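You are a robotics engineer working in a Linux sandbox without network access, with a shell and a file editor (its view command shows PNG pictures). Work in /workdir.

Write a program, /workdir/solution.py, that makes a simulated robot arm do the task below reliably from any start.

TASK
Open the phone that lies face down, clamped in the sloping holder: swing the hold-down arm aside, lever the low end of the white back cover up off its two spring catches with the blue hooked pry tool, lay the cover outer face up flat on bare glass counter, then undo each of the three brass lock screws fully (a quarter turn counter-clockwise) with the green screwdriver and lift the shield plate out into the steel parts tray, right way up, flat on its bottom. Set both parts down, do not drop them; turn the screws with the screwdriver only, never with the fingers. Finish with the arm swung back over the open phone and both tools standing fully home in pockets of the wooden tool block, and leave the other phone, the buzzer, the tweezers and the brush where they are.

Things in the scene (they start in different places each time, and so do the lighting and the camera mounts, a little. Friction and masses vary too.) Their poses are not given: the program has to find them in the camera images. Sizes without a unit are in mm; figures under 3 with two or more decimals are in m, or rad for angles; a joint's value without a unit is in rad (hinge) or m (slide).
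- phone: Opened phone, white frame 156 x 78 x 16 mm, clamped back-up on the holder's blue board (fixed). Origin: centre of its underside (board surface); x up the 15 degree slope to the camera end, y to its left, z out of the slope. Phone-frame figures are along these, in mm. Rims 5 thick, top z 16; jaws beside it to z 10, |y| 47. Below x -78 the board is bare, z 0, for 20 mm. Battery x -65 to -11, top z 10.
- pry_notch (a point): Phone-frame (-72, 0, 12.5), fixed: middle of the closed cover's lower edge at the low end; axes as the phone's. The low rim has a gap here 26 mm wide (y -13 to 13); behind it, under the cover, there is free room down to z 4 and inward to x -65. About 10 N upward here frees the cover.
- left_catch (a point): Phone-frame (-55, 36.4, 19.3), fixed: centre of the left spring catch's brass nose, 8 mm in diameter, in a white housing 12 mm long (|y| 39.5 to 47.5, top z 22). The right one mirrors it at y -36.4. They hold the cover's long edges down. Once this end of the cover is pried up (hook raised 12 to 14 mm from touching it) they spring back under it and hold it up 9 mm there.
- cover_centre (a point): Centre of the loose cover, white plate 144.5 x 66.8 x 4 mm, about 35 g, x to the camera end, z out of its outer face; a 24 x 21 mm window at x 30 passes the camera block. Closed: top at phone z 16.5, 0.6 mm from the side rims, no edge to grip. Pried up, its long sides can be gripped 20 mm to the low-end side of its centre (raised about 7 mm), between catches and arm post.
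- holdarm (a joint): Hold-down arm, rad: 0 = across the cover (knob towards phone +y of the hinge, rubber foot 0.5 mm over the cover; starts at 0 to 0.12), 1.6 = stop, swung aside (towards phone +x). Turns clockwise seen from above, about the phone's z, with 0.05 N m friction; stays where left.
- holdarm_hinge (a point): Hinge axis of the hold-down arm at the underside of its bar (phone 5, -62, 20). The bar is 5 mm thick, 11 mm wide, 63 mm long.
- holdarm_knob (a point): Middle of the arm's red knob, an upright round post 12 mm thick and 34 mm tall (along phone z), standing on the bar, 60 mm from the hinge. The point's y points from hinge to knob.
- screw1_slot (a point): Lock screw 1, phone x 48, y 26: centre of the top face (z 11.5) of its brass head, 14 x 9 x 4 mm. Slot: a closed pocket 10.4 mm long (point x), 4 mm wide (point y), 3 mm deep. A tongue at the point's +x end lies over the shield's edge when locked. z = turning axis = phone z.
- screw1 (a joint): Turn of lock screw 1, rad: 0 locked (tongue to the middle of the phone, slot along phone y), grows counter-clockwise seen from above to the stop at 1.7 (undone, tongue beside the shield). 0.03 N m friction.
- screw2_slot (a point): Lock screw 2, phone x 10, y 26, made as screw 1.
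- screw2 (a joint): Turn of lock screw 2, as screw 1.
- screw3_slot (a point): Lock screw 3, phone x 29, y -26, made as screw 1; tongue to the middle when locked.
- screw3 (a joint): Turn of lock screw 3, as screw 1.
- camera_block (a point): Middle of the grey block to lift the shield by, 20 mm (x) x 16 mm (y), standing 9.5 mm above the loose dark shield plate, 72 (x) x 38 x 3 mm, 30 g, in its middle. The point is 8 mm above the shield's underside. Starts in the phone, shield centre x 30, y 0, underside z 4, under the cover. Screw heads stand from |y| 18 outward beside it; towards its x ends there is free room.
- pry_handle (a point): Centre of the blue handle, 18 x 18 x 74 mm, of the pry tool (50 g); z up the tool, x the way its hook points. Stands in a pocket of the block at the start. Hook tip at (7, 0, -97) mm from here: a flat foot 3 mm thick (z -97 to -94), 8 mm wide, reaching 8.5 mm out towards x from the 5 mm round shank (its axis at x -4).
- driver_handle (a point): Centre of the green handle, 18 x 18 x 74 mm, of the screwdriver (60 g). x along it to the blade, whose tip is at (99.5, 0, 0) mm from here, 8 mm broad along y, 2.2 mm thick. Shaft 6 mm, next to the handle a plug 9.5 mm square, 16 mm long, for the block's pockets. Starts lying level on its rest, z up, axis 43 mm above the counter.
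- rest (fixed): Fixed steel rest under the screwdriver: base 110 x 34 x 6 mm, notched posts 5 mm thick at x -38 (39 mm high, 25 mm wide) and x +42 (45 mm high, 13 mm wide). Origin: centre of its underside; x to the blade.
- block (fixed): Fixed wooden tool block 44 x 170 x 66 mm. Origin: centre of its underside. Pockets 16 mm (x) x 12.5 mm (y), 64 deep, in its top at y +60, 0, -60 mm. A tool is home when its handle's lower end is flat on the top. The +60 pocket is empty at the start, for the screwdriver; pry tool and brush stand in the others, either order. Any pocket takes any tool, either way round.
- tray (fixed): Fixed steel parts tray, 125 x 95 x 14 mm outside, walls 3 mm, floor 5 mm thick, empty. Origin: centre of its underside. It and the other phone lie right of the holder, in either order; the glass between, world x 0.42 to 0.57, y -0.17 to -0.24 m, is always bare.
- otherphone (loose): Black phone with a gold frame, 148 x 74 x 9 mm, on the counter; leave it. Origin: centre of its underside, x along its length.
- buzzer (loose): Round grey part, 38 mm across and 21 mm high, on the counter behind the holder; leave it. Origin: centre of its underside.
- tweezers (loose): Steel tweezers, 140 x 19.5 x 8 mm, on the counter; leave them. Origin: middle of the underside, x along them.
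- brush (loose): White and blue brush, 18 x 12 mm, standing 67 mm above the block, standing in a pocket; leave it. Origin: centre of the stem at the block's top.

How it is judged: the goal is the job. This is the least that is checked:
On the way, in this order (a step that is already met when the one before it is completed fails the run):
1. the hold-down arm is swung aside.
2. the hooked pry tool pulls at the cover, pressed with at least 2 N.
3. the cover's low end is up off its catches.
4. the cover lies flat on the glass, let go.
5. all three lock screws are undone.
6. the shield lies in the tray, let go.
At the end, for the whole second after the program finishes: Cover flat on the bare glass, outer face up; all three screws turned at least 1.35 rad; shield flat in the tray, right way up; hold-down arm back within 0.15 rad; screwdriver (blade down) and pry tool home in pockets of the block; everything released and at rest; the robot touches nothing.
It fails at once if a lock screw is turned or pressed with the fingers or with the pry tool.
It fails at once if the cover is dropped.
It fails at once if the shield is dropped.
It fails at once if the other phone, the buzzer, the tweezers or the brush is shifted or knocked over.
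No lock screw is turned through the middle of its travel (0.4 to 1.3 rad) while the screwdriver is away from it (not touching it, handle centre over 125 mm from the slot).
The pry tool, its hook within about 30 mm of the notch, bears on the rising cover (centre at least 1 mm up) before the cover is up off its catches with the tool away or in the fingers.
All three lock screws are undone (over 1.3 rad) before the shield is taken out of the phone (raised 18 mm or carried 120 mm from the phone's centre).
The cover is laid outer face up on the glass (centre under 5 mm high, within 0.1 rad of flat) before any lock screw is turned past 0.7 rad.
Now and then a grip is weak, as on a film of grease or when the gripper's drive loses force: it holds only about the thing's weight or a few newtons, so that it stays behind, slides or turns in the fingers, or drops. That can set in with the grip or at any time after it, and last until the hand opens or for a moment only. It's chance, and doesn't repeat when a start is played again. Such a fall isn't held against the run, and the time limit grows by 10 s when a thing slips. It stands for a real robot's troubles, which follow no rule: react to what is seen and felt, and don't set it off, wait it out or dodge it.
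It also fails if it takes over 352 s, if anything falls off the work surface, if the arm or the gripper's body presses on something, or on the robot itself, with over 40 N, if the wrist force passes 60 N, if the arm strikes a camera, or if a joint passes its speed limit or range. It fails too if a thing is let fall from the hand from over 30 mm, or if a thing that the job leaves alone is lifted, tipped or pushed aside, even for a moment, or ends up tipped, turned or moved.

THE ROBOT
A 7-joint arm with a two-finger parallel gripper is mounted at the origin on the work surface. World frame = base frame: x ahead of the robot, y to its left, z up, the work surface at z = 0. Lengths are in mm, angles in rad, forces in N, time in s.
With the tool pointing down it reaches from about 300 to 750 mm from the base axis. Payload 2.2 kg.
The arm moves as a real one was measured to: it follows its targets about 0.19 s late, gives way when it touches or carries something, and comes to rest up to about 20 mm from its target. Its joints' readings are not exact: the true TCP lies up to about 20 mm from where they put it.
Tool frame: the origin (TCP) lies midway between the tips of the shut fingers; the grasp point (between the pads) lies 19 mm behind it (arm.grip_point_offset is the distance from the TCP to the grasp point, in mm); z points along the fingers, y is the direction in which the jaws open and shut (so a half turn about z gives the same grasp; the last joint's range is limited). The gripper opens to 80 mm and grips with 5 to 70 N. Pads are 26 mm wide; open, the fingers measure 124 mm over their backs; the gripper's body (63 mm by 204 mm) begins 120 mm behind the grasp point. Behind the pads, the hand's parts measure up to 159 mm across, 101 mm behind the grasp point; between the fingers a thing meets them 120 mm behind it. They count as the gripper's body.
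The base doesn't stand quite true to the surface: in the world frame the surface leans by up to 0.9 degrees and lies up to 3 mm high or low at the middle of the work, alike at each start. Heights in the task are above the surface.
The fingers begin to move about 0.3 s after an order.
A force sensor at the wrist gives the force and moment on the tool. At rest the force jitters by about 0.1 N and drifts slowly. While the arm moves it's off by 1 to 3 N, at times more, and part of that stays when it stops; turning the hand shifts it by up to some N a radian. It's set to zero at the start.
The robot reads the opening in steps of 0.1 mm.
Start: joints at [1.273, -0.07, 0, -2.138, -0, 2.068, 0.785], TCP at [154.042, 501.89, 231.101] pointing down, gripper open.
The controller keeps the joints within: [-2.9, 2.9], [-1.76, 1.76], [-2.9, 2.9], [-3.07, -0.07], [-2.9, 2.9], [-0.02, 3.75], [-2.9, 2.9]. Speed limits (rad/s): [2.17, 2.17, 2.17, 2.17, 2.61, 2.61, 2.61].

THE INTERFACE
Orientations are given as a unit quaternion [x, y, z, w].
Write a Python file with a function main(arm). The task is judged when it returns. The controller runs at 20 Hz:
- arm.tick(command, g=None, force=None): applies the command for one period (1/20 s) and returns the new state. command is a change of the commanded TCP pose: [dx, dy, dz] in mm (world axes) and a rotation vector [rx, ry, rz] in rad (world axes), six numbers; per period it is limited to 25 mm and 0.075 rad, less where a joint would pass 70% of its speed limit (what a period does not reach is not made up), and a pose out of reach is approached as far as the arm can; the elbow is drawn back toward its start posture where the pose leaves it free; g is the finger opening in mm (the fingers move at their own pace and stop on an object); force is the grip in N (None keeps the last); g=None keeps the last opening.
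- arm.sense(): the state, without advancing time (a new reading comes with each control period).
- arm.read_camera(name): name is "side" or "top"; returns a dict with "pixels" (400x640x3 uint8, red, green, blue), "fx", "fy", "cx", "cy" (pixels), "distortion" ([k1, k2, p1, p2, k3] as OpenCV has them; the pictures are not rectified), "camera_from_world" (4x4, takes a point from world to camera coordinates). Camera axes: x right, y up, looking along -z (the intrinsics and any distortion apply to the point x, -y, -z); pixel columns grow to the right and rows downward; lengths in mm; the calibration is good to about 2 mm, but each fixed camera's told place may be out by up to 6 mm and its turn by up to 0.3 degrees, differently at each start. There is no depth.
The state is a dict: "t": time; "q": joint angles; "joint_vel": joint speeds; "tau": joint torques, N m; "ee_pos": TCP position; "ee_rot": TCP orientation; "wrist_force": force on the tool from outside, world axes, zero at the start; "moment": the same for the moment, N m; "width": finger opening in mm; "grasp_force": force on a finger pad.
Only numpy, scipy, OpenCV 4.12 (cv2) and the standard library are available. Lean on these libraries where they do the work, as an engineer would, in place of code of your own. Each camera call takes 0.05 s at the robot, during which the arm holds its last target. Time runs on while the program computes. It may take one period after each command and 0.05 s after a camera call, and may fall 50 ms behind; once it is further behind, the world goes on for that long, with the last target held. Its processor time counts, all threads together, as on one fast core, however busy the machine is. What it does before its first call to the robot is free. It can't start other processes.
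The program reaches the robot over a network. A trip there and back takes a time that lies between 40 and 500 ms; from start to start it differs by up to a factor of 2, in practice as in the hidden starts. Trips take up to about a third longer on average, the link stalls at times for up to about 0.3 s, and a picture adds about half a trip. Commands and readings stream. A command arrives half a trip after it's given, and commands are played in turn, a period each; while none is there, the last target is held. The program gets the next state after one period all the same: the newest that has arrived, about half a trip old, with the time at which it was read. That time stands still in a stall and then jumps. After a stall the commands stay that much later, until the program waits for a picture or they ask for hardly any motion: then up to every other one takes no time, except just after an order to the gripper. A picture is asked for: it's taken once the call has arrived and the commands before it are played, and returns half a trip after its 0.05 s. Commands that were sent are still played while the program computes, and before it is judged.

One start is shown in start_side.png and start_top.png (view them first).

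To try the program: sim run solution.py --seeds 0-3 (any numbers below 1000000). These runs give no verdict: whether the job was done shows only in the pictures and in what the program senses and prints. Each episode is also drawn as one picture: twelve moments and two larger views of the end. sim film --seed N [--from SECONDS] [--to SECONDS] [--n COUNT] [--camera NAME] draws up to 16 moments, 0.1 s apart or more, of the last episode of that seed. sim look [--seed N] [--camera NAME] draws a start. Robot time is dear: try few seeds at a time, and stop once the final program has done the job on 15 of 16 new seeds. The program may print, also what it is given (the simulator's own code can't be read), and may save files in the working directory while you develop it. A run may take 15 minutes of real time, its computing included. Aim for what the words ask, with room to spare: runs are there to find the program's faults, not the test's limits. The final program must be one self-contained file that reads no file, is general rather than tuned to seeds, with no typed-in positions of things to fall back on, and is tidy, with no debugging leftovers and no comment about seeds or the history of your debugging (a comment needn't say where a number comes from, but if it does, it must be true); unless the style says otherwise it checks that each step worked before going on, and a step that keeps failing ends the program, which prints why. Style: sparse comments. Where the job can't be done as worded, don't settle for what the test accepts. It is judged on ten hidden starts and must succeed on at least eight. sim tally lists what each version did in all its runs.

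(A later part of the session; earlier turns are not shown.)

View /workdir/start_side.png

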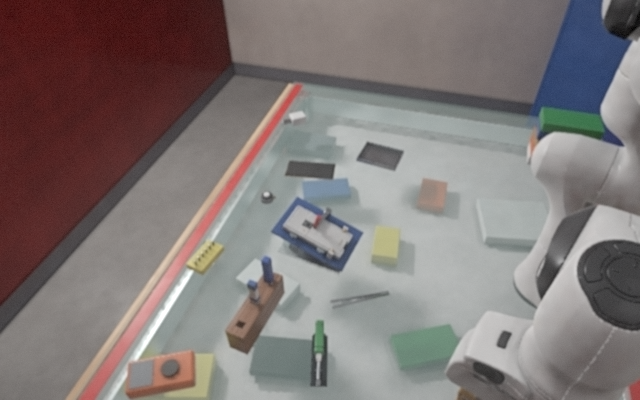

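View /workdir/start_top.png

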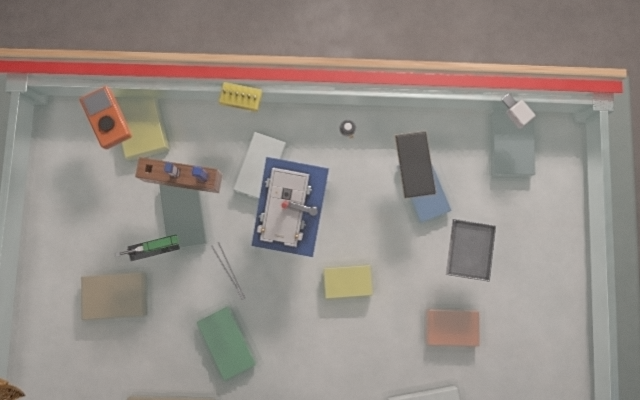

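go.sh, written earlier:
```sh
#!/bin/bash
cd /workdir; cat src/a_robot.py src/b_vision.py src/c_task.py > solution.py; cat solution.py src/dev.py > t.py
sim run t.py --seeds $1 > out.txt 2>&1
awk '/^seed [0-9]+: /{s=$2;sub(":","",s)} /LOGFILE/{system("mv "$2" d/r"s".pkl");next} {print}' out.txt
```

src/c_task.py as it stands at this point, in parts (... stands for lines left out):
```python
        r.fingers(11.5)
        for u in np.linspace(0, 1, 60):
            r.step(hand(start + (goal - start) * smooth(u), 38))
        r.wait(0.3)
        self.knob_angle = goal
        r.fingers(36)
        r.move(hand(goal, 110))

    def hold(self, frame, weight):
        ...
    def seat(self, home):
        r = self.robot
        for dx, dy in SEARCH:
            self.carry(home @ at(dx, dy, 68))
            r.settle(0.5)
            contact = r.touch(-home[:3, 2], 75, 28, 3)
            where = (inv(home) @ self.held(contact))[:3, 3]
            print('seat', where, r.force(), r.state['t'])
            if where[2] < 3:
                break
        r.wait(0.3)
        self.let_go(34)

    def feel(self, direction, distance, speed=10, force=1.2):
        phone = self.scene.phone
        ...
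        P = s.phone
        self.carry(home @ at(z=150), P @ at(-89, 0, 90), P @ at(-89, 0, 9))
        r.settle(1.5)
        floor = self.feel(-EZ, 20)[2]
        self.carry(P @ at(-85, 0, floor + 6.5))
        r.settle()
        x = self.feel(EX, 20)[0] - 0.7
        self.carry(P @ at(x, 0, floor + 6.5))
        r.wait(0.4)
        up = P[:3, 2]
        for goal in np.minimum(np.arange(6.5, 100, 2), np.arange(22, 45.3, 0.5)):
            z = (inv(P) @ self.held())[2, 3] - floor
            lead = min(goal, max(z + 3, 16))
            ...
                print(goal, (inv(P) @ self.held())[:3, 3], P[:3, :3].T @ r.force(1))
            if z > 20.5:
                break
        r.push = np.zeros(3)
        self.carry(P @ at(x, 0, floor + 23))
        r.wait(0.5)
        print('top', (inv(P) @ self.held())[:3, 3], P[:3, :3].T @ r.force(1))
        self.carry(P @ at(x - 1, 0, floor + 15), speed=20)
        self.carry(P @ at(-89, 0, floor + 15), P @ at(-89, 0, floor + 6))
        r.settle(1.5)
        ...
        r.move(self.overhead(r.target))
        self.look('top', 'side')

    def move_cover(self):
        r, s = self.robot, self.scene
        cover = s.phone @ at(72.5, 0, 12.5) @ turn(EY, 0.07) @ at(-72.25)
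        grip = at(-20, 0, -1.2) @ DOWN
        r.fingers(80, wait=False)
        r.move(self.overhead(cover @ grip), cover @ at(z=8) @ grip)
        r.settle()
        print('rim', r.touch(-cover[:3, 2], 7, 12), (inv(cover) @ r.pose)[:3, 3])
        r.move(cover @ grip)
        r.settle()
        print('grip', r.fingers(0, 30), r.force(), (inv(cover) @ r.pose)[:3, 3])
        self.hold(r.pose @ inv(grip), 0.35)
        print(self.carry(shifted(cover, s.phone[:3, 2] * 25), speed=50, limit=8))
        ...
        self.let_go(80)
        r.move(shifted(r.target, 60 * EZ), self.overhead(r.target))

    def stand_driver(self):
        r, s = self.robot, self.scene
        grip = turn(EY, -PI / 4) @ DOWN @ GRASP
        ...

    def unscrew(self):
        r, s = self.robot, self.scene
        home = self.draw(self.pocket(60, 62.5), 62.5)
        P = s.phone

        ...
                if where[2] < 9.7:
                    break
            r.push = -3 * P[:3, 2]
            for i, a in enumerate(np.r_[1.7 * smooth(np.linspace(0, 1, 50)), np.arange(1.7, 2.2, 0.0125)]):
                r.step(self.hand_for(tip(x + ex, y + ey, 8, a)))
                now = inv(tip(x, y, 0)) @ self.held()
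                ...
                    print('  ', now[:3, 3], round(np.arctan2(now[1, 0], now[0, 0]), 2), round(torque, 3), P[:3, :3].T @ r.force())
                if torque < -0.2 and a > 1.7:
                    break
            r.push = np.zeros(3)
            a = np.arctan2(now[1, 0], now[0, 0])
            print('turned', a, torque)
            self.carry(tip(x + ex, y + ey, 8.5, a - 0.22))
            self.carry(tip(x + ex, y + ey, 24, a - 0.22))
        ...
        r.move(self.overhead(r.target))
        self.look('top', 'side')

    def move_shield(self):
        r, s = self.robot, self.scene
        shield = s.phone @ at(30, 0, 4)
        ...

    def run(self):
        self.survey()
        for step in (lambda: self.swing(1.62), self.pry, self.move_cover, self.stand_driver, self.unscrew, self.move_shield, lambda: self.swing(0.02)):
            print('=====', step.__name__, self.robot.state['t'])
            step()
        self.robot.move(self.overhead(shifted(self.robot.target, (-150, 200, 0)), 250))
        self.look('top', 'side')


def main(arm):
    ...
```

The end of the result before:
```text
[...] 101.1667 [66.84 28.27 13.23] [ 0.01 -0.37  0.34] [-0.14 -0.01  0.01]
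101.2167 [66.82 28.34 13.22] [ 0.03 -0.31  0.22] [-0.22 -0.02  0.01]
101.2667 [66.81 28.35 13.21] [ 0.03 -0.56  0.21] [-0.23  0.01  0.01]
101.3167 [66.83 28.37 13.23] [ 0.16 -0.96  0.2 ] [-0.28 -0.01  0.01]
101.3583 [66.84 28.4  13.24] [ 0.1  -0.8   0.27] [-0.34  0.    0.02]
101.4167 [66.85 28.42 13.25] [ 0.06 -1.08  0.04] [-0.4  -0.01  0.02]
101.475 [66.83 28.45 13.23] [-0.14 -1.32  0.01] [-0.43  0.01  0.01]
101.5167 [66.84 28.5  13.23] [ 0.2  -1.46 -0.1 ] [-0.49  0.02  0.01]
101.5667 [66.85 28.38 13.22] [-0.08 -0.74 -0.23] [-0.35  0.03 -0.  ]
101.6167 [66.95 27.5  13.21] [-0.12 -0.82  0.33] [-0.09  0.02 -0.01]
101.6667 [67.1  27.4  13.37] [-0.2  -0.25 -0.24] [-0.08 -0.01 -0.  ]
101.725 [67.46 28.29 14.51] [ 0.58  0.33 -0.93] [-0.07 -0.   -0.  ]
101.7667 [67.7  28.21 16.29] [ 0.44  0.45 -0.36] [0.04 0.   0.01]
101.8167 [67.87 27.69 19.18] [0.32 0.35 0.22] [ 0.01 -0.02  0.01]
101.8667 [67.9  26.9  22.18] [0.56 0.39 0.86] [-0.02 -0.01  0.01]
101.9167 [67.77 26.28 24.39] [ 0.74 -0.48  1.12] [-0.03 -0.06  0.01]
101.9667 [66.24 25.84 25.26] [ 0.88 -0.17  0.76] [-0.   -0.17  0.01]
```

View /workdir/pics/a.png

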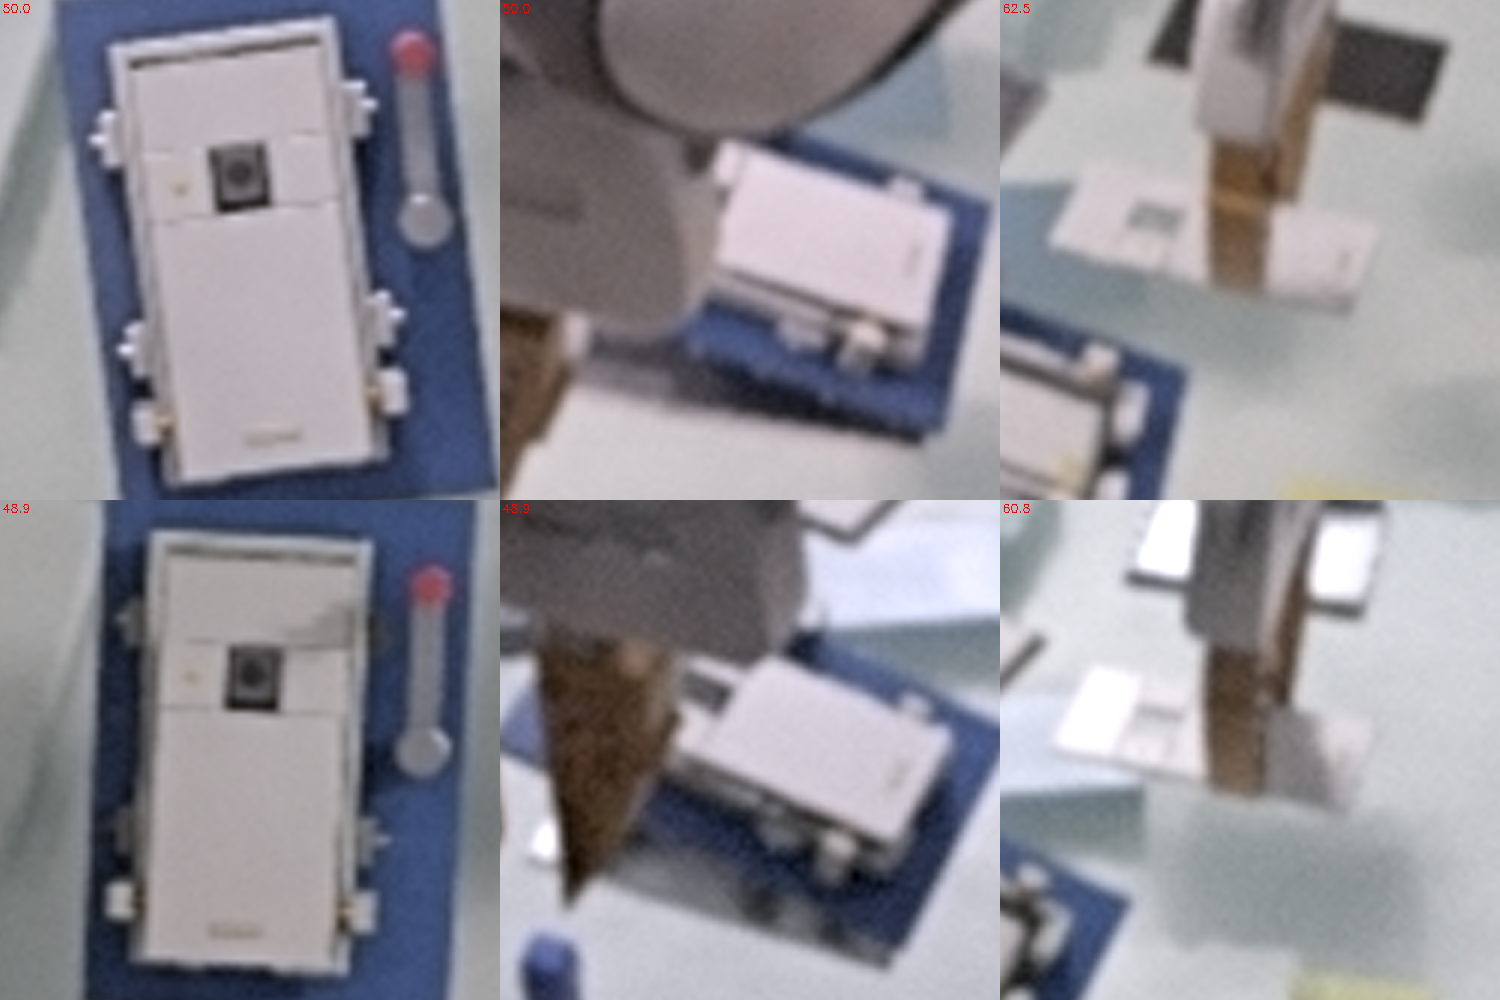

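```bash
cd /workdir; python3 - <<'E'
s=open('src/c_task.py').read()
a=s.index("        for goal in np.minimum");b=s.index("        self.carry(P @ at(x - 1, 0, floor + 15)")
s=s[:a]+'''        goal, peak = 8.5, 0
        for _ in range(300):
            z = (inv(P) @ self.held())[2, 3] - floor
            goal += 0.15 if z < 11.8 else 0.5
            lead = min(goal, z + 2)
            r.push = P[:3, :3] @ (3.0 * (z > 11.8), 0, min(14, 0.7 * (goal - lead)))
            r.step(self.hand_for(P @ at(x + 2.5 * (z > 11.8), 0, floor + lead)))
            peak = max(peak, -r.force(4) @ up)
            if z > 20.5:
                break
        r.push = P[:3, 0] * 1.5
        self.carry(P @ at(x + 2.5, 0, floor + 23.3))
        r.wait(0.6)
        print('top', peak, (inv(P) @ self.held())[:3, 3], P[:3, :3].T @ r.force(1))
        r.push = np.zeros(3)
'''+s[b:]
s=s.replace("x = self.feel(EX, 20)[0] - 0.7","x = self.feel(EX, 20)[0] - 1.2")
s=s.replace("""            self.carry(home @ at(dx, dy, 68))
            r.settle(0.5)
            contact = r.touch(-home[:3, 2], 75, 28, 3)
""","""            self.carry(home @ at(dx, dy, 67))
            r.settle(0.4)
            contact = r.touch(-home[:3, 2], 12, 9, 2.5)
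            if contact is None:
                contact = r.touch(-home[:3, 2], 62, 26, 3)
""")
s=s.replace("""        r.wait(0.3)
        self.let_go(34)
""","""        r.wait(0.3)
        self.seated = home @ at(where[0] * 0, where[1])
        self.let_go(34)
""")
s=s.replace("home = self.draw(self.pocket(60, 62.5), 62.5)","home = self.draw(self.seated, 62.5)")
a=s.index("            for i, a in enumerate");b=s.index("            r.push = np.zeros(3)\n            a = np")
s=s[:a]+'''            for i, a in enumerate(np.r_[1.75 * smooth(np.linspace(0, 1, 50)), [1.75] * 8, np.arange(1.75, 2.7, 0.02)]):
                r.step(self.hand_for(tip(x + ex, y + ey, 8, a)))
                if i == 57:
                    r.tare()
                now = inv(tip(x, y, 0)) @ self.held()
                torque = r.wrench()[3:] @ P[:3, 2]
                if i > 57 and i % 4 == 0:
                    print('%.2f:%.2f' % (np.arctan2(now[1, 0], now[0, 0]), torque), end=' ')
                if torque < -0.1 and i > 57:
                    break
'''+s[b:]
s=s.replace("print('turned', a, torque)","print('turned', a, torque, now[:3, 3])").replace("a - 0.22","a - 0.3")
s=s.replace("r.fingers(0, 30), r.force(), (inv(cover)","r.fingers(0, 20), r.force(), (inv(cover)")
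s=s.replace("        print('rim', r.touch(-cover[:3, 2], 7, 12), (inv(cover) @ r.pose)[:3, 3])\n        r.move(cover @ grip)","        r.move(cover @ grip, speed=20)").replace("@ at(-72.25)","@ at(-74.5)").replace("at(-20, 0, -1.2)","at(-12, 0, -1.4)").replace("r.fingers(80, wait=False)","r.fingers(77, wait=False)")
s=s.replace("        floor = self.feel(-EZ, 20)[2]\n","        floor = self.feel(-EZ, 20)[2]\n        self.floor = floor\n").replace("cover = s.phone @ at(72.5, 0, 12.5)","cover = s.phone @ at(72.5, 0, 12.5 + self.floor)")
s=s.replace("        self.robot.move(self.overhead(shifted(self.robot.target, (-150, 200, 0)), 250))\n        self.look('top', 'side')\n","")
open('src/c_task.py','w').write(s)
E
cat >> src/dev.py <<'E'
_main2=main
def main(arm):
    try:_main2(arm)
    finally:
        last=None
        for l in LOG:
            if l['load']>0:
                k=(round(l['width']),round(l['grasp_force']/8))
                if k!=last:print('G %.1f %s w%.1f f%.1f'%(l['t'],[x for x in l['tag'].split('<') if x in('pry','move_cover','stand_driver','unscrew','move_shield')],l['width'],l['grasp_force']),end='; ')
                last=k
            else:last=None
        print()
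E
time ./go.sh 2-9 | cut -c1-330
```

```text
seed 2: ran (184.78 s, 0.93 s of it while the program computed)
  peaks (forces smoothed over 0.04 s; joint_speed as a share of its limit): {'wrist_N': 14.06, 'joint_speed': 0.58}
  printed:
    ===== <lambda> 9.1833
    ===== pry 17.0167
    grip 15.729 [ 0.23 -0.11  0.1 ] [-0.01  0.08 -0.24 -0.    0.   -0.  ]
    feel [-0. -0. -1.] [-88.55   0.18   0.97] [-0.35 -0.05  3.81] 29.175
    feel [1. 0. 0.] [-71.76   0.16   6.2 ] [-1.21 -0.03  0.42] 32.775
    top 2.7083049822565477 [-68.87   0.2   24.52] [-0.83 -0.28 -0.05]
    feel [-0. -0. -1.] [-88.96   0.1    0.98] [-0.25  0.11  2.95] 41.0167
    seat [-0.72 -0.39 -0.1 ] [-0.91 -0.55  4.49] 50.4667
    ===== move_cover 53.1917
    grip 61.887 [-0.01  0.2  -0.19] [-12.38   0.01  -1.46]
    True
    down [-0.53 -0.14  1.21] 62.181
    ===== stand_driver 68.4917
    grip 14.847 [-5.05 -3.74  6.31] [ 1.72 -3.92  2.81 -0.   -0.01  0.  ]
    seat [2.3  0.52 0.65] [-3.38 -2.01  5.8 ] 86.7167
    ===== unscrew 89.275
    grip 14.994 [0.18 0.08 0.04] [ 0.15 -0.01 -0.2  -0.   -0.   -0.  ]
    feel [-0. -0. -1.] [74.61 23.96 16.7 ] [-0.29  0.33  2.67] 104.5917
    feel [1. 0. 0.] [72.64 25.06 13.97] [-0.97  0.02  0.15] 107.5583
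    feel [0. 1. 0.] [66.42 31.07 13.8 ] [ 0.58 -1.04  0.06] 109.8417
    offset 0.7389989376693791 1.0682586012351472 0.7034742747469807
    feel [-0. -0. -1.] [48.33 27.23  9.25] [-0.28 -0.04  1.58] 112.825
    slot [-0.41  0.16  8.54]
    1.75:0.00 1.75:0.01 1.76:-0.04 1.86:0.01 1.95:0.02 2.02:0.01 2.11:0.01 2.19:0.01 2.27:0.02 2.35:0.01 2.43:-0.01 2.51:-0.02 turned 2.5292879800723584 -0.02111175204000057 [-0.01  0.61  8.26]
    feel [-0. -0. -1.] [10.   27.09  9.2 ] [-0.12  0.18  1.62] 126.5917
    slot [-0.73  0.02  8.5 ]
    1.75:-0.01 1.75:0.00 1.75:-0.02 1.83:0.01 1.92:0.01 2.00:0.01 2.08:0.01 2.16:0.01 2.25:0.02 2.32:0.01 2.41:0.00 2.48:-0.00 turned 2.502853832275612 0.01622600993208217 [-0.03  0.39  8.39]
    feel [-0. -0. -1.] [ 29.4  -25.05   9.24] [-0.08 -0.39  1.41] 139.9833
    slot [-0.33 -0.12  8.53]
    1.75:-0.00 1.75:-0.00 1.75:-0.00 1.84:0.01 1.92:-0.01 2.00:0.01 2.08:0.00 2.17:0.01 2.23:0.01 2.32:-0.01 2.40:-0.03 2.49:-0.02 turned 2.4961906768131534 -0.02484134047615035 [-0.07  0.65  8.26]
    seat [-1.05 -0.64 -0.23] [-1.89 -0.82  7.91] 156.625
    ===== move_shield 159.425
    grip 14.553 [ 0.23  0.37 -0.05] [0.24 0.01 4.52]
    True
    down [-1.1   0.33 -3.06] 14.553
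    ===== <lambda> 173.95
    G 22.8 ['pry'] w15.7 f60.0; G 22.8 ['pry'] w15.7 f60.0; G 23.2 ['pry'] w15.7 f60.0; G 23.3 ['pry'] w15.7 f60.0; G 24.0 ['pry'] w15.7 f60.0; G 24.0 ['pry'] w15.7 f60.0; G 25.1 ['pry'] w15.7 f60.0; G 25.2 ['pry'] w15.7 f60.0; G 26.3 ['pry'] w15.7 f60.0; G 26.4 ['pry'] w15.7 f60.0; G 26.4 ['pry'] w15.7 f60.0; G 26.4 ['pry'] w15
seed 3: ran (189.83 s, 0.93 s of it while the program computed)
  peaks (forces smoothed over 0.04 s; joint_speed as a share of its limit): {'wrist_N': 9.81, 'joint_speed': 0.58}
  printed:
    ===== <lambda> 9.15
    ===== pry 17.0917
    grip 15.729 [ 0.16  0.07 -0.06] [ 0.05  0.07 -0.12 -0.    0.   -0.  ]
    feel [-0. -0. -1.] [-89.17   0.43   0.82] [-0.55  0.25  2.12] 29.2333
    feel [1. 0. 0.] [-70.72   0.42   6.15] [-1.46 -0.13  0.1 ] 32.4417
    top 2.2419890835656453 [-68.52   0.43  23.98] [-1.19 -0.04 -0.13]
    feel [-0. -0. -1.] [-89.19   0.88   3.08] [-0.71  0.1   3.82] 40.2917
    seat [-1.07 -0.33  1.88] [-1.07 -0.45  6.04] 49.1417
    ===== move_cover 51.875
    grip 61.446 [-0.03  0.05 -0.09] [-12.61   0.22  -1.42]
    True
    down [-0.92 -0.08  1.04] 61.446
    ===== stand_driver 67.4583
    grip 17.346 [0.13 0.51 0.14] [ 0.28  0.93  1.06  0.   -0.    0.  ]
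    seat [ 2.69  0.26 -5.09] [-0.47 -0.53  2.8 ] 84.3417
    ===== unscrew 87.2333
    grip 14.994 [ 0.18 -0.01 -0.07] [-0.1   0.06 -0.05 -0.    0.   -0.  ]
    feel [-0. -0. -1.] [74.46 23.72 16.81] [-0.62  0.02  2.38] 103.425
    feel [1. 0. 0.] [72.92 24.53 13.86] [-0.99  0.01  0.25] 106.3833
    feel [0. 1. 0.] [66.75 32.87 14.14] [ 0.24 -0.98 -0.26] 109.125
    offset 1.0170034373595342 2.866349560449251 0.8104307912101945
    feel [-0. -0. -1.] [48.64 28.97  9.3 ] [-0.19  0.12  1.67] 112.5667
    slot [-0.38  0.11  8.49]
    1.75:-0.00 1.75:-0.00 1.75:-0.01 1.82:0.00 1.92:-0.00 2.00:-0.00 2.08:-0.00 2.16:0.01 2.24:-0.00 2.31:-0.01 2.39:-0.02 2.47:-0.04 turned 2.4945365512206576 -0.03501366123957589 [-0.37  1.87  8.16]
    feel [-0. -0. -1.] [ 9.66 30.1  10.69] [-0.15 -0.41  1.78] 126.3333
    slot [-1.36  1.23  9.88]
    feel [-0. -0. -1.] [11.25 29.38  9.28] [-0.34  0.28  1.66] 129.375
    slot [0.23 0.52 8.47]
    1.75:0.00 1.75:0.00 1.80:-0.00 1.89:0.01 1.97:0.00 2.06:0.02 2.14:0.01 2.22:0.02 2.29:0.01 2.37:-0.01 2.45:-0.02 2.53:-0.01 turned 2.5524630210970845 0.006403408552949198 [-1.4   2.08  8.23]
    feel [-0. -0. -1.] [ 29.28 -22.9    9.26] [-0.33 -0.03  1.79] 143.3833
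    slot [-0.74  0.23  8.45]
    1.75:0.00 1.75:-0.00 1.82:0.00 1.90:0.01 1.98:0.02 2.06:0.01 2.14:0.02 2.22:0.01 2.30:-0.01 2.38:-0.02 2.46:-0.02 2.50:-0.03 turned 2.497508500414664 -0.02882797752173998 [-0.06  1.96  8.28]
    seat [-1.59 -0.83 -0.2 ] [-0.65 -0.32  5.31] 160.4583
    ===== move_shield 163.2917
    grip 14.553 [ 0.22 -0.07 -0.39] [0.17 0.2  4.33]
    True
    down [-1.26  0.45 -3.09] 14.553
    ===== <lambda> 178.6667
    G 23.2 ['pry'] w15.7 f60.0; G 23.4 ['pry'] w15.1 f60.3; G 23.4 ['pry'] w16.6 f21.0; G 23.5 ['pry'] w16.8 f19.3; G 35.7 ['pry'] w15.0 f60.0; G 41.0 ['pry'] w15.0 f60.0; G 41.1 ['pry'] w15.0 f60.0; G 41.5 ['pry'] w15.0 f60.0; G 41.5 ['pry'] w15.0 f60.0; G 41.6 ['pry'] w15.0 f60.0; G 41.6 ['pry'] w15.0 f60.0; G 41.8 ['pry'] w15
seed 4: ran (178.6 s, 1.02 s of it while the program computed)
  peaks (forces smoothed over 0.04 s; joint_speed as a share of its limit): {'wrist_N': 12.88, 'joint_speed': 0.58}
  printed:
    ===== <lambda> 8.7417
    ===== pry 16.3333
    grip 15.729 [ 0.17  0.24 -0.  ] [ 0.17  0.22 -0.28  0.    0.   -0.  ]
    feel [-0. -0. -1.] [-88.9    0.19   0.78] [-0.45  0.08  1.84] 28.1333
    feel [1. 0. 0.] [-71.31   0.1    6.15] [-1.27  0.03  0.02] 31.0333
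    top 3.0194885532229923 [-68.37   0.16  24.61] [-0.96 -0.14 -0.16]
    feel [-0. -0. -1.] [-88.45   0.07   0.77] [-0.86  0.1   4.19] 39.6333
    seat [-0.72 -0.19 -0.09] [-0.79 -0.28  4.75] 48.875
    ===== move_cover 51.3333
    grip 64.092 [0.01 0.08 0.07] [-12.22  -0.23  -1.43]
    True
    down [-0.71 -0.21  1.26] 64.092
    ===== stand_driver 66.5333
    grip 15.876000000000001 [-1.85 -0.53  1.47] [-0.81  0.32 -0.    0.    0.    0.  ]
    seat [ 1.56  0.21 -0.8 ] [-0.91 -0.48  3.35] 82.2667
    ===== unscrew 84.6167
    grip 15.729 [ 0.01  0.18 -0.13] [-0.01  0.09 -0.24 -0.    0.   -0.  ]
    feel [-0. -0. -1.] [74.86 24.23 16.53] [-0.55  0.11  2.38] 99.9
    feel [1. 0. 0.] [73.04 25.11 13.51] [-1.07  0.16  0.3 ] 102.7167
    feel [0. 1. 0.] [66.72 31.1  13.38] [ 0.36 -1.06 -0.22] 104.9167
    offset 1.144691556323977 1.0993684490789377 0.5328467394691216
    feel [-0. -0. -1.] [48.5  27.25  9.11] [-0.41 -0.07  1.95] 108.4667
    slot [-0.65  0.15  8.58]
    1.75:0.00 1.75:0.01 1.77:-0.03 1.87:0.01 1.95:0.02 2.03:0.02 2.11:0.02 2.19:0.03 2.27:0.02 2.35:-0.00 2.42:-0.00 2.51:-0.01 turned 2.52741630113577 0.005865128247026925 [-0.19  1.41  8.42]
    feel [-0. -0. -1.] [10.29 27.29  9.03] [-0.33  0.2   2.13] 121.5667
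    slot [-0.86  0.19  8.49]
    1.75:-0.01 1.75:-0.01 1.83:0.00 1.92:0.01 2.00:0.00 2.08:0.01 2.15:0.01 2.24:0.00 2.32:-0.00 2.40:-0.01 2.48:-0.01 2.55:0.03 turned 2.576990956639528 0.03735568661071789 [-1.71  1.19  9.14]
    feel [-0. -0. -1.] [ 29.31 -24.83   9.01] [-0.37 -0.06  2.51] 135.2167
    slot [-0.83  0.07  8.48]
    1.75:-0.01 1.75:-0.01 1.85:0.01 1.94:0.03 2.02:0.02 2.10:0.02 2.18:0.02 2.25:0.02 2.34:0.00 2.42:0.00 2.50:0.00 2.58:0.04 turned 2.5968438184340883 0.04228875390530642 [-1.87  1.34  9.44]
    seat [-1.32 -0.48 -0.15] [-2.33 -1.12 10.14] 152.0667
    ===== move_shield 154.6
    grip 17.198999999999998 [ 0.18  0.02 -0.28] [0.12 0.05 4.35]
    True
    down [-1.17  0.5  -3.06] 17.198999999999998
    ===== <lambda> 167.925
    G 22.1 ['pry'] w15.7 f60.0; G 28.1 ['pry'] w15.7 f60.0; G 28.5 ['pry'] w15.7 f60.0; G 30.7 ['pry'] w15.7 f60.0; G 31.3 ['pry'] w15.7 f60.0; G 31.4 ['pry'] w15.7 f60.0; G 31.5 ['pry'] w15.7 f60.0; G 31.5 ['pry'] w15.7 f60.0; G 31.6 ['pry'] w15.7 f60.0; G 31.6 ['pry'] w15.7 f60.0; G 31.7 ['pry'] w15.7 f60.0; G 31.7 ['pry'] w15
seed 5: ran (289.87 s, 1.18 s of it while the program computed)
  peaks (forces smoothed over 0.04 s; joint_speed as a share of its limit): {'wrist_N': 29.32, 'joint_speed': 0.58}
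  printed:
    ===== <lambda> 8.4583
    ===== pry 16.0917
    grip 15.729 [0.08 0.13 0.07] [ 0.09  0.2  -0.34  0.    0.   -0.  ]
    feel [-0. -0. -1.] [-88.4    0.45   0.73] [-0.66 -0.22  2.92] 28.05
    feel [1. 0. 0.] [-71.33  -0.11   5.87] [-1.34  0.23  0.5 ] 31.15
    top 2.73557985807268 [-69.34  -0.02  24.72] [-0.02  0.2  -0.14]
    feel [-0. -0. -1.] [-89.41   0.48   0.69] [-1.1   0.1   5.61] 39.4
    seat [-0.79 -0.15 -0.09] [-0.93 -0.49  3.29] 48.6
    ===== move_cover 51.025
    grip 65.562 [ 0.01 -0.42 -0.04] [-12.2   -0.48  -1.17]
    True
    down [-0.47 -0.24  1.03] 0.441
    ===== stand_driver 68.425
    grip 14.847 [-6.15 -3.68  5.11] [ 1.85 -7.26  5.11 -0.   -0.01 -0.  ]
    seat [ 0.6 -0.5 18.1] [-2.22 -1.51  3.78] 84.9583
    seat [ 3.24  0.68 57.99] [-0.87 -0.33  2.78] 89.2083
    seat [-0.92 -0.06  6.32] [-2.87 -1.62  3.95] 95.4083
    seat [ 0.63  1.26 18.11] [-2.9  -1.77  3.87] 101.6083
    seat [ 0.66 -1.62 18.12] [-2.74 -1.58  3.57] 107.5583
    seat [ 3.23  2.06 58.01] [-0.92 -0.37  2.64] 111.4
    seat [-2.05 -1.51  6.23] [-1.43 -0.47  4.04] 117.1917
    seat [ 3.2  -1.08 58.  ] [-0.96 -0.35  2.78] 121.3417
    seat [-0.88  1.27  6.33] [-2.55 -1.7   3.63] 126.9583
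    ===== unscrew 129.1583
    grip 14.994 [ 0.05 -0.08 -0.18] [ 0.09  0.03 -0.21 -0.   -0.   -0.  ]
    feel [-0. -0. -1.] [74.47 24.02 16.55] [-0.37  0.03  2.32] 144.9167
    feel [1. 0. 0.] [73.23 24.41 13.23] [-1.08  0.29 -1.6 ] 148.8583
    feel [0. 1. 0.] [68.55 30.05 14.27] [ 0.1  -0.92 -0.2 ] 151.925
    offset 1.332104148330444 0.04609060051899405 0.5522176837315413
    feel [-0. -0. -1.] [49.21 26.98 16.4 ] [-0.21  0.14  1.53] 155.1583
    slot [-0.13  0.93 15.85]
    feel [-0. -0. -1.] [50.6  26.68 16.22] [-0.13  0.05  1.98] 157.7167
    slot [ 1.26  0.63 15.66]
    feel [-0. -0. -1.] [49.95 26.12 16.33] [-0.31  0.1   1.87] 160.325
    slot [ 0.62  0.07 15.77]
    feel [-0. -0. -1.] [49.59 26.95 16.37] [-0.49 -0.15  1.64] 162.6667
    slot [ 0.26  0.9  15.82]
    feel [-0. -0. -1.] [50.18 25.56 16.24] [-0.18 -0.06  1.79] 165.325
    slot [ 0.85 -0.49 15.68]
    feel [-0. -0. -1.] [50.5  26.49 16.36] [-0.26  0.07  1.87] 167.775
    slot [ 1.17  0.44 15.81]
    feel [-0. -0. -1.] [49.84 25.59 16.31] [-0.12  0.02  1.69] 170.325
    slot [ 0.51 -0.46 15.76]
    feel [-0. -0. -1.] [50.66 24.37 16.54] [-0.45 -0.02  1.61] 172.7167
    slot [ 1.32 -1.67 15.99]
    feel [-0. -0. -1.] [49.57 27.51 16.14] [-0.24 -0.17  2.07] 175.325
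    slot [ 0.24  1.46 15.59]
    1.75:-0.02 1.76:-0.02 1.86:-0.01 1.94:0.01 2.03:0.02 2.10:0.03 2.19:0.03 2.26:0.03 2.34:0.04 2.43:0.04 2.51:0.04 2.59:0.03 turned 2.6020572380971947 0.0286233487081459 [-1.73 -4.16 14.7 ]
    feel [-0. -0. -1.] [12.15 26.37 17.33] [-0.27  0.2   1.9 ] 188.6167
    slot [ 0.82  0.32 16.78]
    feel [-0. -0. -1.] [13.15 26.6  17.23] [-0.17 -0.1   1.74] 191.1667
    slot [ 1.82  0.56 16.68]
    feel [-0. -0. -1.] [13.66 26.62 17.02] [-0.1   0.16  1.73] 193.9083
    slot [ 2.33  0.57 16.47]
    feel [-0. -0. -1.] [12.88 27.51 17.23] [-0.31 -0.07  1.76] 196.4167
    slot [ 1.54  1.47 16.68]
    feel [-0. -0. -1.] [12.64 25.79 17.08] [-0.04  0.33  1.93] 199.175
    slot [ 1.31 -0.25 16.53]
    feel [-0. -0. -1.] [13.71 26.79 17.19] [-0.29 -0.11  1.62] 201.625
    slot [ 2.38  0.75 16.63]
    feel [-0. -0. -1.] [11.78 25.17 17.33] [-0.22 -0.1   1.79] 204.1667
    slot [ 0.45 -0.87 16.78]
    feel [-0. -0. -1.] [13.59 24.61 17.44] [-0.27 -0.02  1.62] 206.575
    slot [ 2.26 -1.43 16.89]
    feel [-0. -0. -1.] [12.13 27.56 17.03] [-0.23  0.24  1.73] 209.275
    slot [ 0.8   1.52 16.48]
    1.75:-0.01 1.77:-0.03 1.86:-0.01 1.94:0.01 2.02:0.02 2.10:0.02 2.18:0.02 2.26:0.02 2.34:0.03 2.42:0.02 2.50:0.03 2.58:0.02 turned 2.6019887444060323 0.02845781390639405 [ 1.75 -3.62 11.08]
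    feel [-0. -0. -1.] [ 31.18 -27.1   20.45] [-0.53  0.08  1.97] 222.6167
    slot [ 0.84 -1.15 19.89]
    feel [-0. -0. -1.] [ 32.58 -26.41  20.3 ] [-0.49  0.07  1.85] 225.025
    slot [ 2.25 -0.45 19.75]
    feel [-0. -0. -1.] [ 32.88 -26.03  19.92] [-0.02  0.12  1.68] 227.725
    slot [ 2.54 -0.08 19.37]
    feel [-0. -0. -1.] [ 33.23 -25.01  19.97] [ 0.05 -0.03  1.84] 230.525
    slot [ 2.9   0.95 19.41]
    feel [-0. -0. -1.] [ 33.44 -25.66  19.91] [-0.42  0.17  1.8 ] 233.3167
    slot [ 3.11  0.29 19.36]
    feel [-0. -0. -1.] [ 34.17 -24.96  20.06] [-0.4  -0.19  1.87] 235.775
    slot [ 3.84  0.99 19.51]
    feel [-0. -0. -1.] [ 34.14 -25.59  19.75] [-0.16  0.03  1.66] 238.4667
    slot [ 3.8   0.36 19.2 ]
    feel [-0. -0. -1.] [ 34.88 -26.85  19.71] [-0.39  0.11  1.79] 241.375
    slot [ 4.55 -0.9  19.16]
    feel [-0. -0. -1.] [ 34.24 -24.74  19.5 ] [-0.51  0.03  1.82] 244.2667
    slot [ 3.91  1.22 18.95]
    1.75:-0.00 1.76:-0.04 1.86:0.01 1.94:0.03 2.03:0.01 2.11:0.03 2.19:0.03 2.27:0.04 2.35:0.04 2.42:0.06 2.50:0.03 2.59:0.03 turned 2.604905546414765 0.03913425417390808 [-5.1  -2.03 18.55]
    seat [-0.4  -0.09 -0.29] [-1.62 -0.85  6.55] 261.0667
    ===== move_shield 263.625
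    grip 0.882 [ 6.89 -0.86 -5.28] [11.33  0.33 14.03]
    False
    down [-0.85  0.02 -6.45] 0.441
    ===== <lambda> 279.175
    G 22.1 ['pry'] w15.7 f60.0; G 22.1 ['pry'] w15.7 f60.0; G 22.2 ['pry'] w15.7 f60.0; G 22.2 ['pry'] w15.7 f60.0; G 22.4 ['pry'] w15.7 f60.0; G 22.5 ['pry'] w15.7 f60.0; G 22.6 ['pry'] w15.7 f60.0; G 22.7 ['pry'] w15.7 f60.0; G 22.8 ['pry'] w15.7 f60.0; G 23.6 ['pry'] w15.7 f60.0; G 23.7 ['pry'] w15.7 f60.0; G 23.7 ['pry'] w15
seed 6: ran (182.82 s, 0.89 s of it while the program computed)
  peaks (forces smoothed over 0.04 s; joint_speed as a share of its limit): {'wrist_N': 14.29, 'joint_speed': 0.57}
  printed:
    ===== <lambda> 8.9083
    ===== pry 16.5833
    grip 15.729 [0.09 0.01 0.03] [-0.13  0.05 -0.11 -0.    0.   -0.  ]
    feel [-0. -0. -1.] [-89.35  -0.     0.98] [-0.88  0.45  3.2 ] 28.7833
    feel [1. 0. 0.] [-71.5    0.31   6.21] [-1.38 -0.01  0.32] 32.2333
    top 2.641973327373017 [-69.25   0.26  24.98] [-0.14 -0.09 -0.13]
    feel [-0. -0. -1.] [-89.59  -0.31   0.99] [-0.9   0.04  3.67] 40.3833
    seat [-0.58 -0.22 -0.13] [-1.5  -0.25  8.13] 50.1083
    ===== move_cover 52.8833
    grip 64.092 [-0.2   0.15  0.07] [-12.43   0.03  -1.4 ]
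    True
    down [-1.01  0.03  1.24] 64.092
    ===== stand_driver 67.8
    grip 15.876000000000001 [ 0.22  0.64 -1.48] [-0.64 -0.09  0.13  0.    0.    0.  ]
    seat [ 2.07  0.47 -0.85] [-0.82 -0.35  3.55] 84.9333
    ===== unscrew 87.4667
    grip 15.729 [ 0.1   0.04 -0.11] [-0.04  0.02 -0.18 -0.    0.   -0.  ]
    feel [-0. -0. -1.] [74.73 24.03 16.66] [-0.64 -0.01  3.  ] 103.7
    feel [1. 0. 0.] [72.8  25.23 14.08] [-0.93  0.13  0.34] 106.7667
    feel [0. 1. 0.] [66.64 31.19 13.64] [-0.16 -1.01 -0.34] 109.4083
    offset 0.8990915926607101 1.1929092309954257 0.6606353911955694
    feel [-0. -0. -1.] [48.36 27.05  9.23] [-0.33 -0.03  1.65] 113.15
    slot [-0.54 -0.14  8.57]
    1.75:0.01 1.75:0.00 1.82:-0.00 1.91:-0.03 1.99:-0.03 2.07:-0.04 2.15:-0.06 2.23:-0.08 2.31:-0.10 turned 2.3098869802766058 -0.10149629958744975 [-0.25  1.14  8.42]
    feel [-0. -0. -1.] [10.12 27.41  9.17] [-0.43  0.22  2.73] 125.2417
    slot [-0.78  0.21  8.51]
    1.75:-0.01 1.75:0.01 1.81:0.01 1.90:-0.02 1.99:-0.03 2.07:-0.04 2.15:-0.04 2.22:-0.06 2.31:-0.08 turned 2.347360290416842 -0.10975256653461353 [0.28 1.21 8.37]
    feel [-0. -0. -1.] [ 29.81 -24.68   9.24] [-0.31  0.14  1.57] 138.0583
    slot [-0.09  0.13  8.58]
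    1.75:-0.01 1.75:-0.01 1.79:-0.03 1.89:-0.02 1.96:-0.04 2.04:-0.05 2.13:-0.06 2.20:-0.07 2.28:-0.10 turned 2.3209043136489758 -0.10284478761094809 [0.31 1.43 8.43]
    seat [-1.17 -0.5  -0.11] [-1.02 -0.49  4.25] 154.3583
    ===== move_shield 156.9917
    grip 19.845 [ 0.36 -0.38 -0.39] [ 0.12 -0.19  4.4 ]
    True
    down [-0.91  0.05 -6.43] 0.441
    ===== <lambda> 172.1167
    G 22.4 ['pry'] w15.7 f60.0; G 28.7 ['pry'] w15.7 f60.0; G 28.8 ['pry'] w15.7 f60.0; G 28.8 ['pry'] w15.7 f60.0; G 28.9 ['pry'] w15.7 f60.0; G 28.9 ['pry'] w15.7 f60.0; G 29.2 ['pry'] w15.7 f60.0; G 31.9 ['pry'] w15.7 f60.0; G 32.1 ['pry'] w15.7 f60.0; G 32.1 ['pry'] w15.7 f60.0; G 32.7 ['pry'] w15.7 f60.0; G 32.7 ['pry'] w15
seed 7: ran (189.28 s, 0.97 s of it while the program computed)
  peaks (forces smoothed over 0.04 s; joint_speed as a share of its limit): {'wrist_N': 7.83, 'joint_speed': 0.58}
  printed:
    ===== <lambda> 9.5083
    ===== pry 17.7833
    grip 15.729 [-0.11 -0.25  0.91] [ 0.07  0.    0.3  -0.    0.   -0.  ]
    feel [-0. -0. -1.] [-89.01   0.21   1.73] [-0.85 -0.06  3.73] 30.675
    feel [1. 0. 0.] [-72.    -0.03   7.28] [-1.25 -0.04  0.4 ] 34.2667
    top 2.710568888749871 [-69.2    0.25  25.75] [-0.79 -0.36 -0.09]
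    feel [-0. -0. -1.] [-89.22   0.55   1.73] [-0.37  0.28  1.83] 42.825
    seat [-0.58 -0.33 -0.  ] [-0.84 -0.13  4.38] 51.925
    ===== move_cover 54.7583
    grip 64.092 [0.04 0.13 0.07] [-12.14  -0.06  -1.22]
    True
    down [-0.68 -0.2   1.25] 64.092
    ===== stand_driver 71.4417
    grip 15.876000000000001 [-1.34 -0.55  0.47] [-0.54  0.14  0.31  0.    0.    0.  ]
    seat [ 2.41  0.65 -1.3 ] [-0.98 -0.57  4.08] 88.7667
    ===== unscrew 91.5583
    grip 15.729 [ 0.12  0.1  -0.27] [-0.17  0.2  -0.17  0.    0.   -0.  ]
    feel [-0. -0. -1.] [74.56 24.08 19.  ] [-0.97 -0.37  2.79] 107.0167
    feel [1. 0. 0.] [72.39 25.   16.32] [-0.91  0.02  0.15] 109.6083
    feel [0. 1. 0.] [66.01 30.9  15.95] [ 0.37 -0.97 -0.32] 111.8917
    offset 0.4858941611269927 0.8972314066735407 3.001952113874708
    feel [-0. -0. -1.] [47.58 27.03 11.59] [-0.18 -0.05  1.27] 115.5583
    slot [-0.91  0.14  8.58]
    1.75:0.00 1.75:0.01 1.81:0.00 1.90:0.00 1.97:0.01 2.06:0.01 2.14:0.02 2.22:0.01 2.30:0.02 2.38:0.03 2.46:-0.00 2.54:0.04 turned 2.557207330301954 0.05121554741388095 [-1.25  0.19  9.09]
    feel [-0. -0. -1.] [ 9.66 26.53 11.54] [-0.01 -0.2   1.27] 129.5583
    slot [-0.83 -0.37  8.54]
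    1.75:-0.00 1.75:0.01 1.77:-0.04 1.87:0.01 1.95:0.01 2.03:0.01 2.11:0.02 2.18:0.03 2.26:0.02 2.35:0.02 2.42:0.00 2.51:-0.01 turned 2.5220664665930332 -0.014518361729560699 [0.   0.78 8.25]
    feel [-0. -0. -1.] [ 28.81 -25.06  11.57] [-0.28 -0.1   1.79] 143.7083
    slot [-0.68  0.04  8.56]
    1.75:-0.00 1.75:-0.01 1.76:-0.02 1.85:0.01 1.93:0.01 2.01:0.02 2.09:0.03 2.17:0.02 2.26:0.04 2.33:0.02 2.41:-0.00 2.49:-0.01 turned 2.501721527582355 0.004277753073408795 [-0.07  0.57  8.42]
    seat [-1.58 -0.88  2.06] [-1.16 -0.33  5.3 ] 160.5667
    ===== move_shield 163.4
    grip 14.553 [-0.11  0.18  0.07] [0.13 0.03 4.48]
    True
    down [-1.08  0.25 -3.09] 14.553
    ===== <lambda> 178.7417
    G 24.2 ['pry'] w15.7 f60.0; G 24.9 ['pry'] w15.7 f60.0; G 24.9 ['pry'] w15.7 f60.0; G 27.6 ['pry'] w15.7 f60.0; G 27.6 ['pry'] w15.7 f60.0; G 28.3 ['pry'] w15.7 f60.0; G 28.3 ['pry'] w15.7 f60.0; G 28.4 ['pry'] w15.7 f60.0; G 28.5 ['pry'] w15.7 f60.0; G 28.7 ['pry'] w15.7 f60.0; G 28.8 ['pry'] w15.7 f60.0; G 28.9 ['pry'] w15
seed 8: ran (181.62 s, 0.91 s of it while the program computed)
  peaks (forces smoothed over 0.04 s; joint_speed as a share of its limit): {'wrist_N': 8.2, 'joint_speed': 0.55}
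  printed:
    ===== <lambda> 8.95
    ===== pry 16.625
    grip 15.729 [ 0.08  0.05 -0.18] [-0.13  0.05 -0.2  -0.    0.   -0.  ]
    feel [-0. -0. -1.] [-89.26   0.09   0.65] [-1.27  0.09  5.03] 28.825
    feel [1. 0. 0.] [-70.53   0.     6.15] [-1.53  0.06  0.18] 32.425
    top 2.6649778189802684 [-67.71  -0.12  24.44] [-1.03  0.29 -0.16]
    feel [-0. -0. -1.] [-89.45  -0.44   0.64] [-0.48 -0.09  4.46] 40.8833
    seat [ 0.04 -0.31 -0.08] [-0.67 -0.47  3.94] 50.325
    ===== move_cover 52.85
    grip 64.092 [ 0.14  0.1  -0.04] [-12.38   0.22  -1.33]
    True
    down [-0.88 -0.06  1.27] 64.092
    ===== stand_driver 67.8667
    grip 15.876000000000001 [-0.52 -0.17  0.79] [ 0.4   0.18  1.09  0.01  0.   -0.  ]
    seat [ 1.66  0.47 -0.64] [-0.69 -0.16  3.23] 84.825
    ===== unscrew 87.2083
    grip 15.729 [0.04 0.12 0.13] [-0.08  0.07 -0.23 -0.    0.   -0.  ]
    feel [-0. -0. -1.] [74.76 24.31 16.35] [-0.56 -0.05  2.38] 102.5667
    feel [1. 0. 0.] [73.76 25.22 13.46] [-0.97  0.03  0.2 ] 105.3167
    feel [0. 1. 0.] [67.73 31.74 13.14] [ 0.33 -1.09  0.02] 107.6667
    offset 1.8588665867387988 1.7431628703820294 0.3517523406731726
    feel [-0. -0. -1.] [49.23 27.63  8.98] [-0.37  0.1   1.5 ] 111.2667
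    slot [-0.63 -0.11  8.63]
    1.75:-0.00 1.75:-0.03 1.84:0.01 1.93:0.00 2.01:0.01 2.09:0.02 2.16:0.02 2.25:0.04 2.29:0.03 2.37:0.01 2.44:0.01 2.53:0.07 turned 2.548596978467094 0.07474511536281694 [-1.45  1.18  9.12]
    feel [-0. -0. -1.] [11.07 27.84  8.91] [-0.41  0.07  2.47] 124.9167
    slot [-0.79  0.09  8.56]
    1.75:-0.00 1.75:-0.03 1.85:0.00 1.93:0.01 2.01:0.02 2.09:0.01 2.17:0.03 2.25:0.04 2.33:0.02 2.41:0.01 2.49:0.01 2.57:0.06 turned 2.5899940909647317 0.06722385348454069 [-1.3   1.24  9.3 ]
    feel [-0. -0. -1.] [ 30.31 -24.69   8.98] [-0.49  0.16  1.53] 138.8667
    slot [-0.55 -0.44  8.63]
    1.75:-0.01 1.75:-0.03 1.84:0.01 1.93:-0.00 2.01:0.01 2.09:0.01 2.17:0.03 2.24:0.01 2.33:0.01 2.41:0.01 2.48:0.00 2.57:0.07 turned 2.5837257846186317 0.07468156346572027 [-2.1   1.26  9.57]
    seat [-0.76 -0.29 -0.13] [-0.83 -0.48  3.45] 154.8583
    ===== move_shield 157.4167
    grip 17.198999999999998 [ 0.17  0.05 -0.39] [ 0.96 -0.12  4.87]
    True
    down [-0.89 -0.06 -2.9 ] 17.198999999999998
    ===== <lambda> 171.55
    G 22.5 ['pry'] w15.7 f60.0; G 28.9 ['pry'] w15.7 f60.0; G 28.9 ['pry'] w15.7 f60.0; G 32.4 ['pry'] w15.7 f60.0; G 33.0 ['pry'] w15.7 f60.0; G 36.3 ['pry'] w15.7 f60.0; G 37.1 ['pry'] w15.7 f60.0; G 37.5 ['pry'] w15.7 f60.0; G 37.5 ['pry'] w15.7 f60.0; G 37.7 ['pry'] w15.7 f60.0; G 37.7 ['pry'] w15.7 f60.0; G 37.8 ['pry'] w15
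seed 9: stopped at 141.50 s: the program stopped with an error, or used up its computing time (141.5 s, 0.82 s of it while the program computed)
  peaks (forces smoothed over 0.04 s; joint_speed as a share of its limit): {'wrist_N': 26.31, 'joint_speed': 0.57}
  printed:
    ===== <lambda> 8.8833
    ===== pry 16.475
    grip 15.729 [ 0.23  0.06 -0.34] [ 0.14  0.25 -0.25  0.    0.   -0.  ]
    feel [-0. -0. -1.] [-88.92   0.1    0.94] [-0.62 -0.17  2.76] 28.2833
    feel [1. 0. 0.] [-71.5    0.17   5.94] [-1.36  0.31  0.3 ] 31.2833
    top 2.674135866466384 [-68.78   0.01  24.74] [-0.87 -0.03 -0.02]
    feel [-0. -0. -1.] [-89.08  -0.38   0.91] [-1.23 -0.02  4.38] 39.6833
    seat [-0.72 -0.15 -0.06] [-1.26 -0.52  4.34] 49.0333
    ===== move_cover 51.575
    grip 64.092 [ 0.02 -0.12  0.12] [-12.19  -0.3   -1.51]
    True
    down [-0.96  0.01  1.29] 64.092
    ===== stand_driver 66.625
    grip 15.581999999999999 [-3.47 -4.08  4.49] [  6.02 -13.16  12.31  -0.01  -0.02  -0.  ]
    seat [ 4.66 -1.35 29.08] [ 0.3  -0.6   3.43] 82.6167
    seat [ 5.67 -0.48 29.07] [-0.76 -0.68  3.92] 88.3167
    seat [ 0.72  0.64 64.74] [-0.66 -0.28  2.6 ] 91.4917
    seat [ 5.08  0.63 29.04] [-0.45 -0.59  3.65] 97.0167
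    seat [ 4.82 -2.31 29.09] [-0.61 -0.75  3.3 ] 102.5417
    seat [ 5.69  1.16 29.06] [-0.74 -0.86  3.88] 108.0333
    seat [ 0.88 -0.91 64.61] [-0.68  0.13  2.69] 111.375
    seat [ 5.5  -2.36 29.11] [-0.92 -0.88  3.8 ] 116.6917
    seat [ 4.46  0.67 28.98] [-0.01 -0.44  3.35] 122.2917
    ===== unscrew 124.7667
    grip 1.323 [-0.12  0.1  -0.1 ] [ 0.18  0.28 -0.29  0.   -0.   -0.  ]
    feel [-0. -0. -1.] None [ 0.32 -0.01  0.18] 141.425
    G 22.2 ['pry'] w15.7 f60.0; G 28.1 ['pry'] w15.7 f60.0; G 28.2 ['pry'] w15.7 f60.0; G 28.3 ['pry'] w15.7 f60.0; G 28.7 ['pry'] w15.7 f60.0; G 28.8 ['pry'] w15.7 f60.0; G 28.8 ['pry'] w15.7 f60.0; G 31.0 ['pry'] w15.7 f60.0; G 31.7 ['pry'] w15.7 f60.0; G 31.8 ['pry'] w15.7 f60.0; G 31.9 ['pry'] w15.7 f60.0; G 32.0 ['pry'] w15
      File "/workdir/t.py", line 813, in main
        try:_main2(arm)
            ~~~~~~^^^^^
      File "/workdir/t.py", line 807, in main
        try:_main(arm)
            ~~~~~^^^^^
      File "/workdir/t.py", line 783, in main
        Job(arm).run()
        ~~~~~~~~~~~~^^
      File "/workdir/t.py", line 778, in run
        step()
        ~~~~^^
      File "/workdir/t.py", line 713, in unscrew
        dz = self.feel(-EZ, 16)[2] - 16
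             ~~~~~~~~~~~~~~~~~~^^^
    TypeError: 'NoneType' object is not subscriptable
    ; G 113.0 ['stand_driver'] w12.8 f60.0; G 113.0 ['stand_driver'] w12.8 f60.0; G 113.1 ['stand_driver'] w12.8 f60.0; G 113.5 ['stand_driver'] w12.8 f60.0; G 113.5 ['stand_driver'] w12.8 f60.0; G 113.6 ['stand_driver'] w12.8 f60.0; G 113.7 ['stand_driver'] w12.8 f60.0; G 113.8 ['stand_driver'] w12.8 f60.0; G 113.9 ['stand_driv
seed 2 drawn, picture: /workdir/pics/film_38_2.png
seed 3 drawn, picture: /workdir/pics/film_38_3.png
seed 4 drawn, picture: /workdir/pics/film_38_4.png
seed 5 drawn, picture: /workdir/pics/film_38_5.png
seed 6 drawn, picture: /workdir/pics/film_38_6.png
seed 7 drawn, picture: /workdir/pics/film_38_7.png
seed 8 drawn, picture: /workdir/pics/film_38_8.png
seed 9 drawn, picture: /workdir/pics/film_38_9.png
8 run

real	7m37.401s
user	0m0.064s
sys	0m0.033s
```

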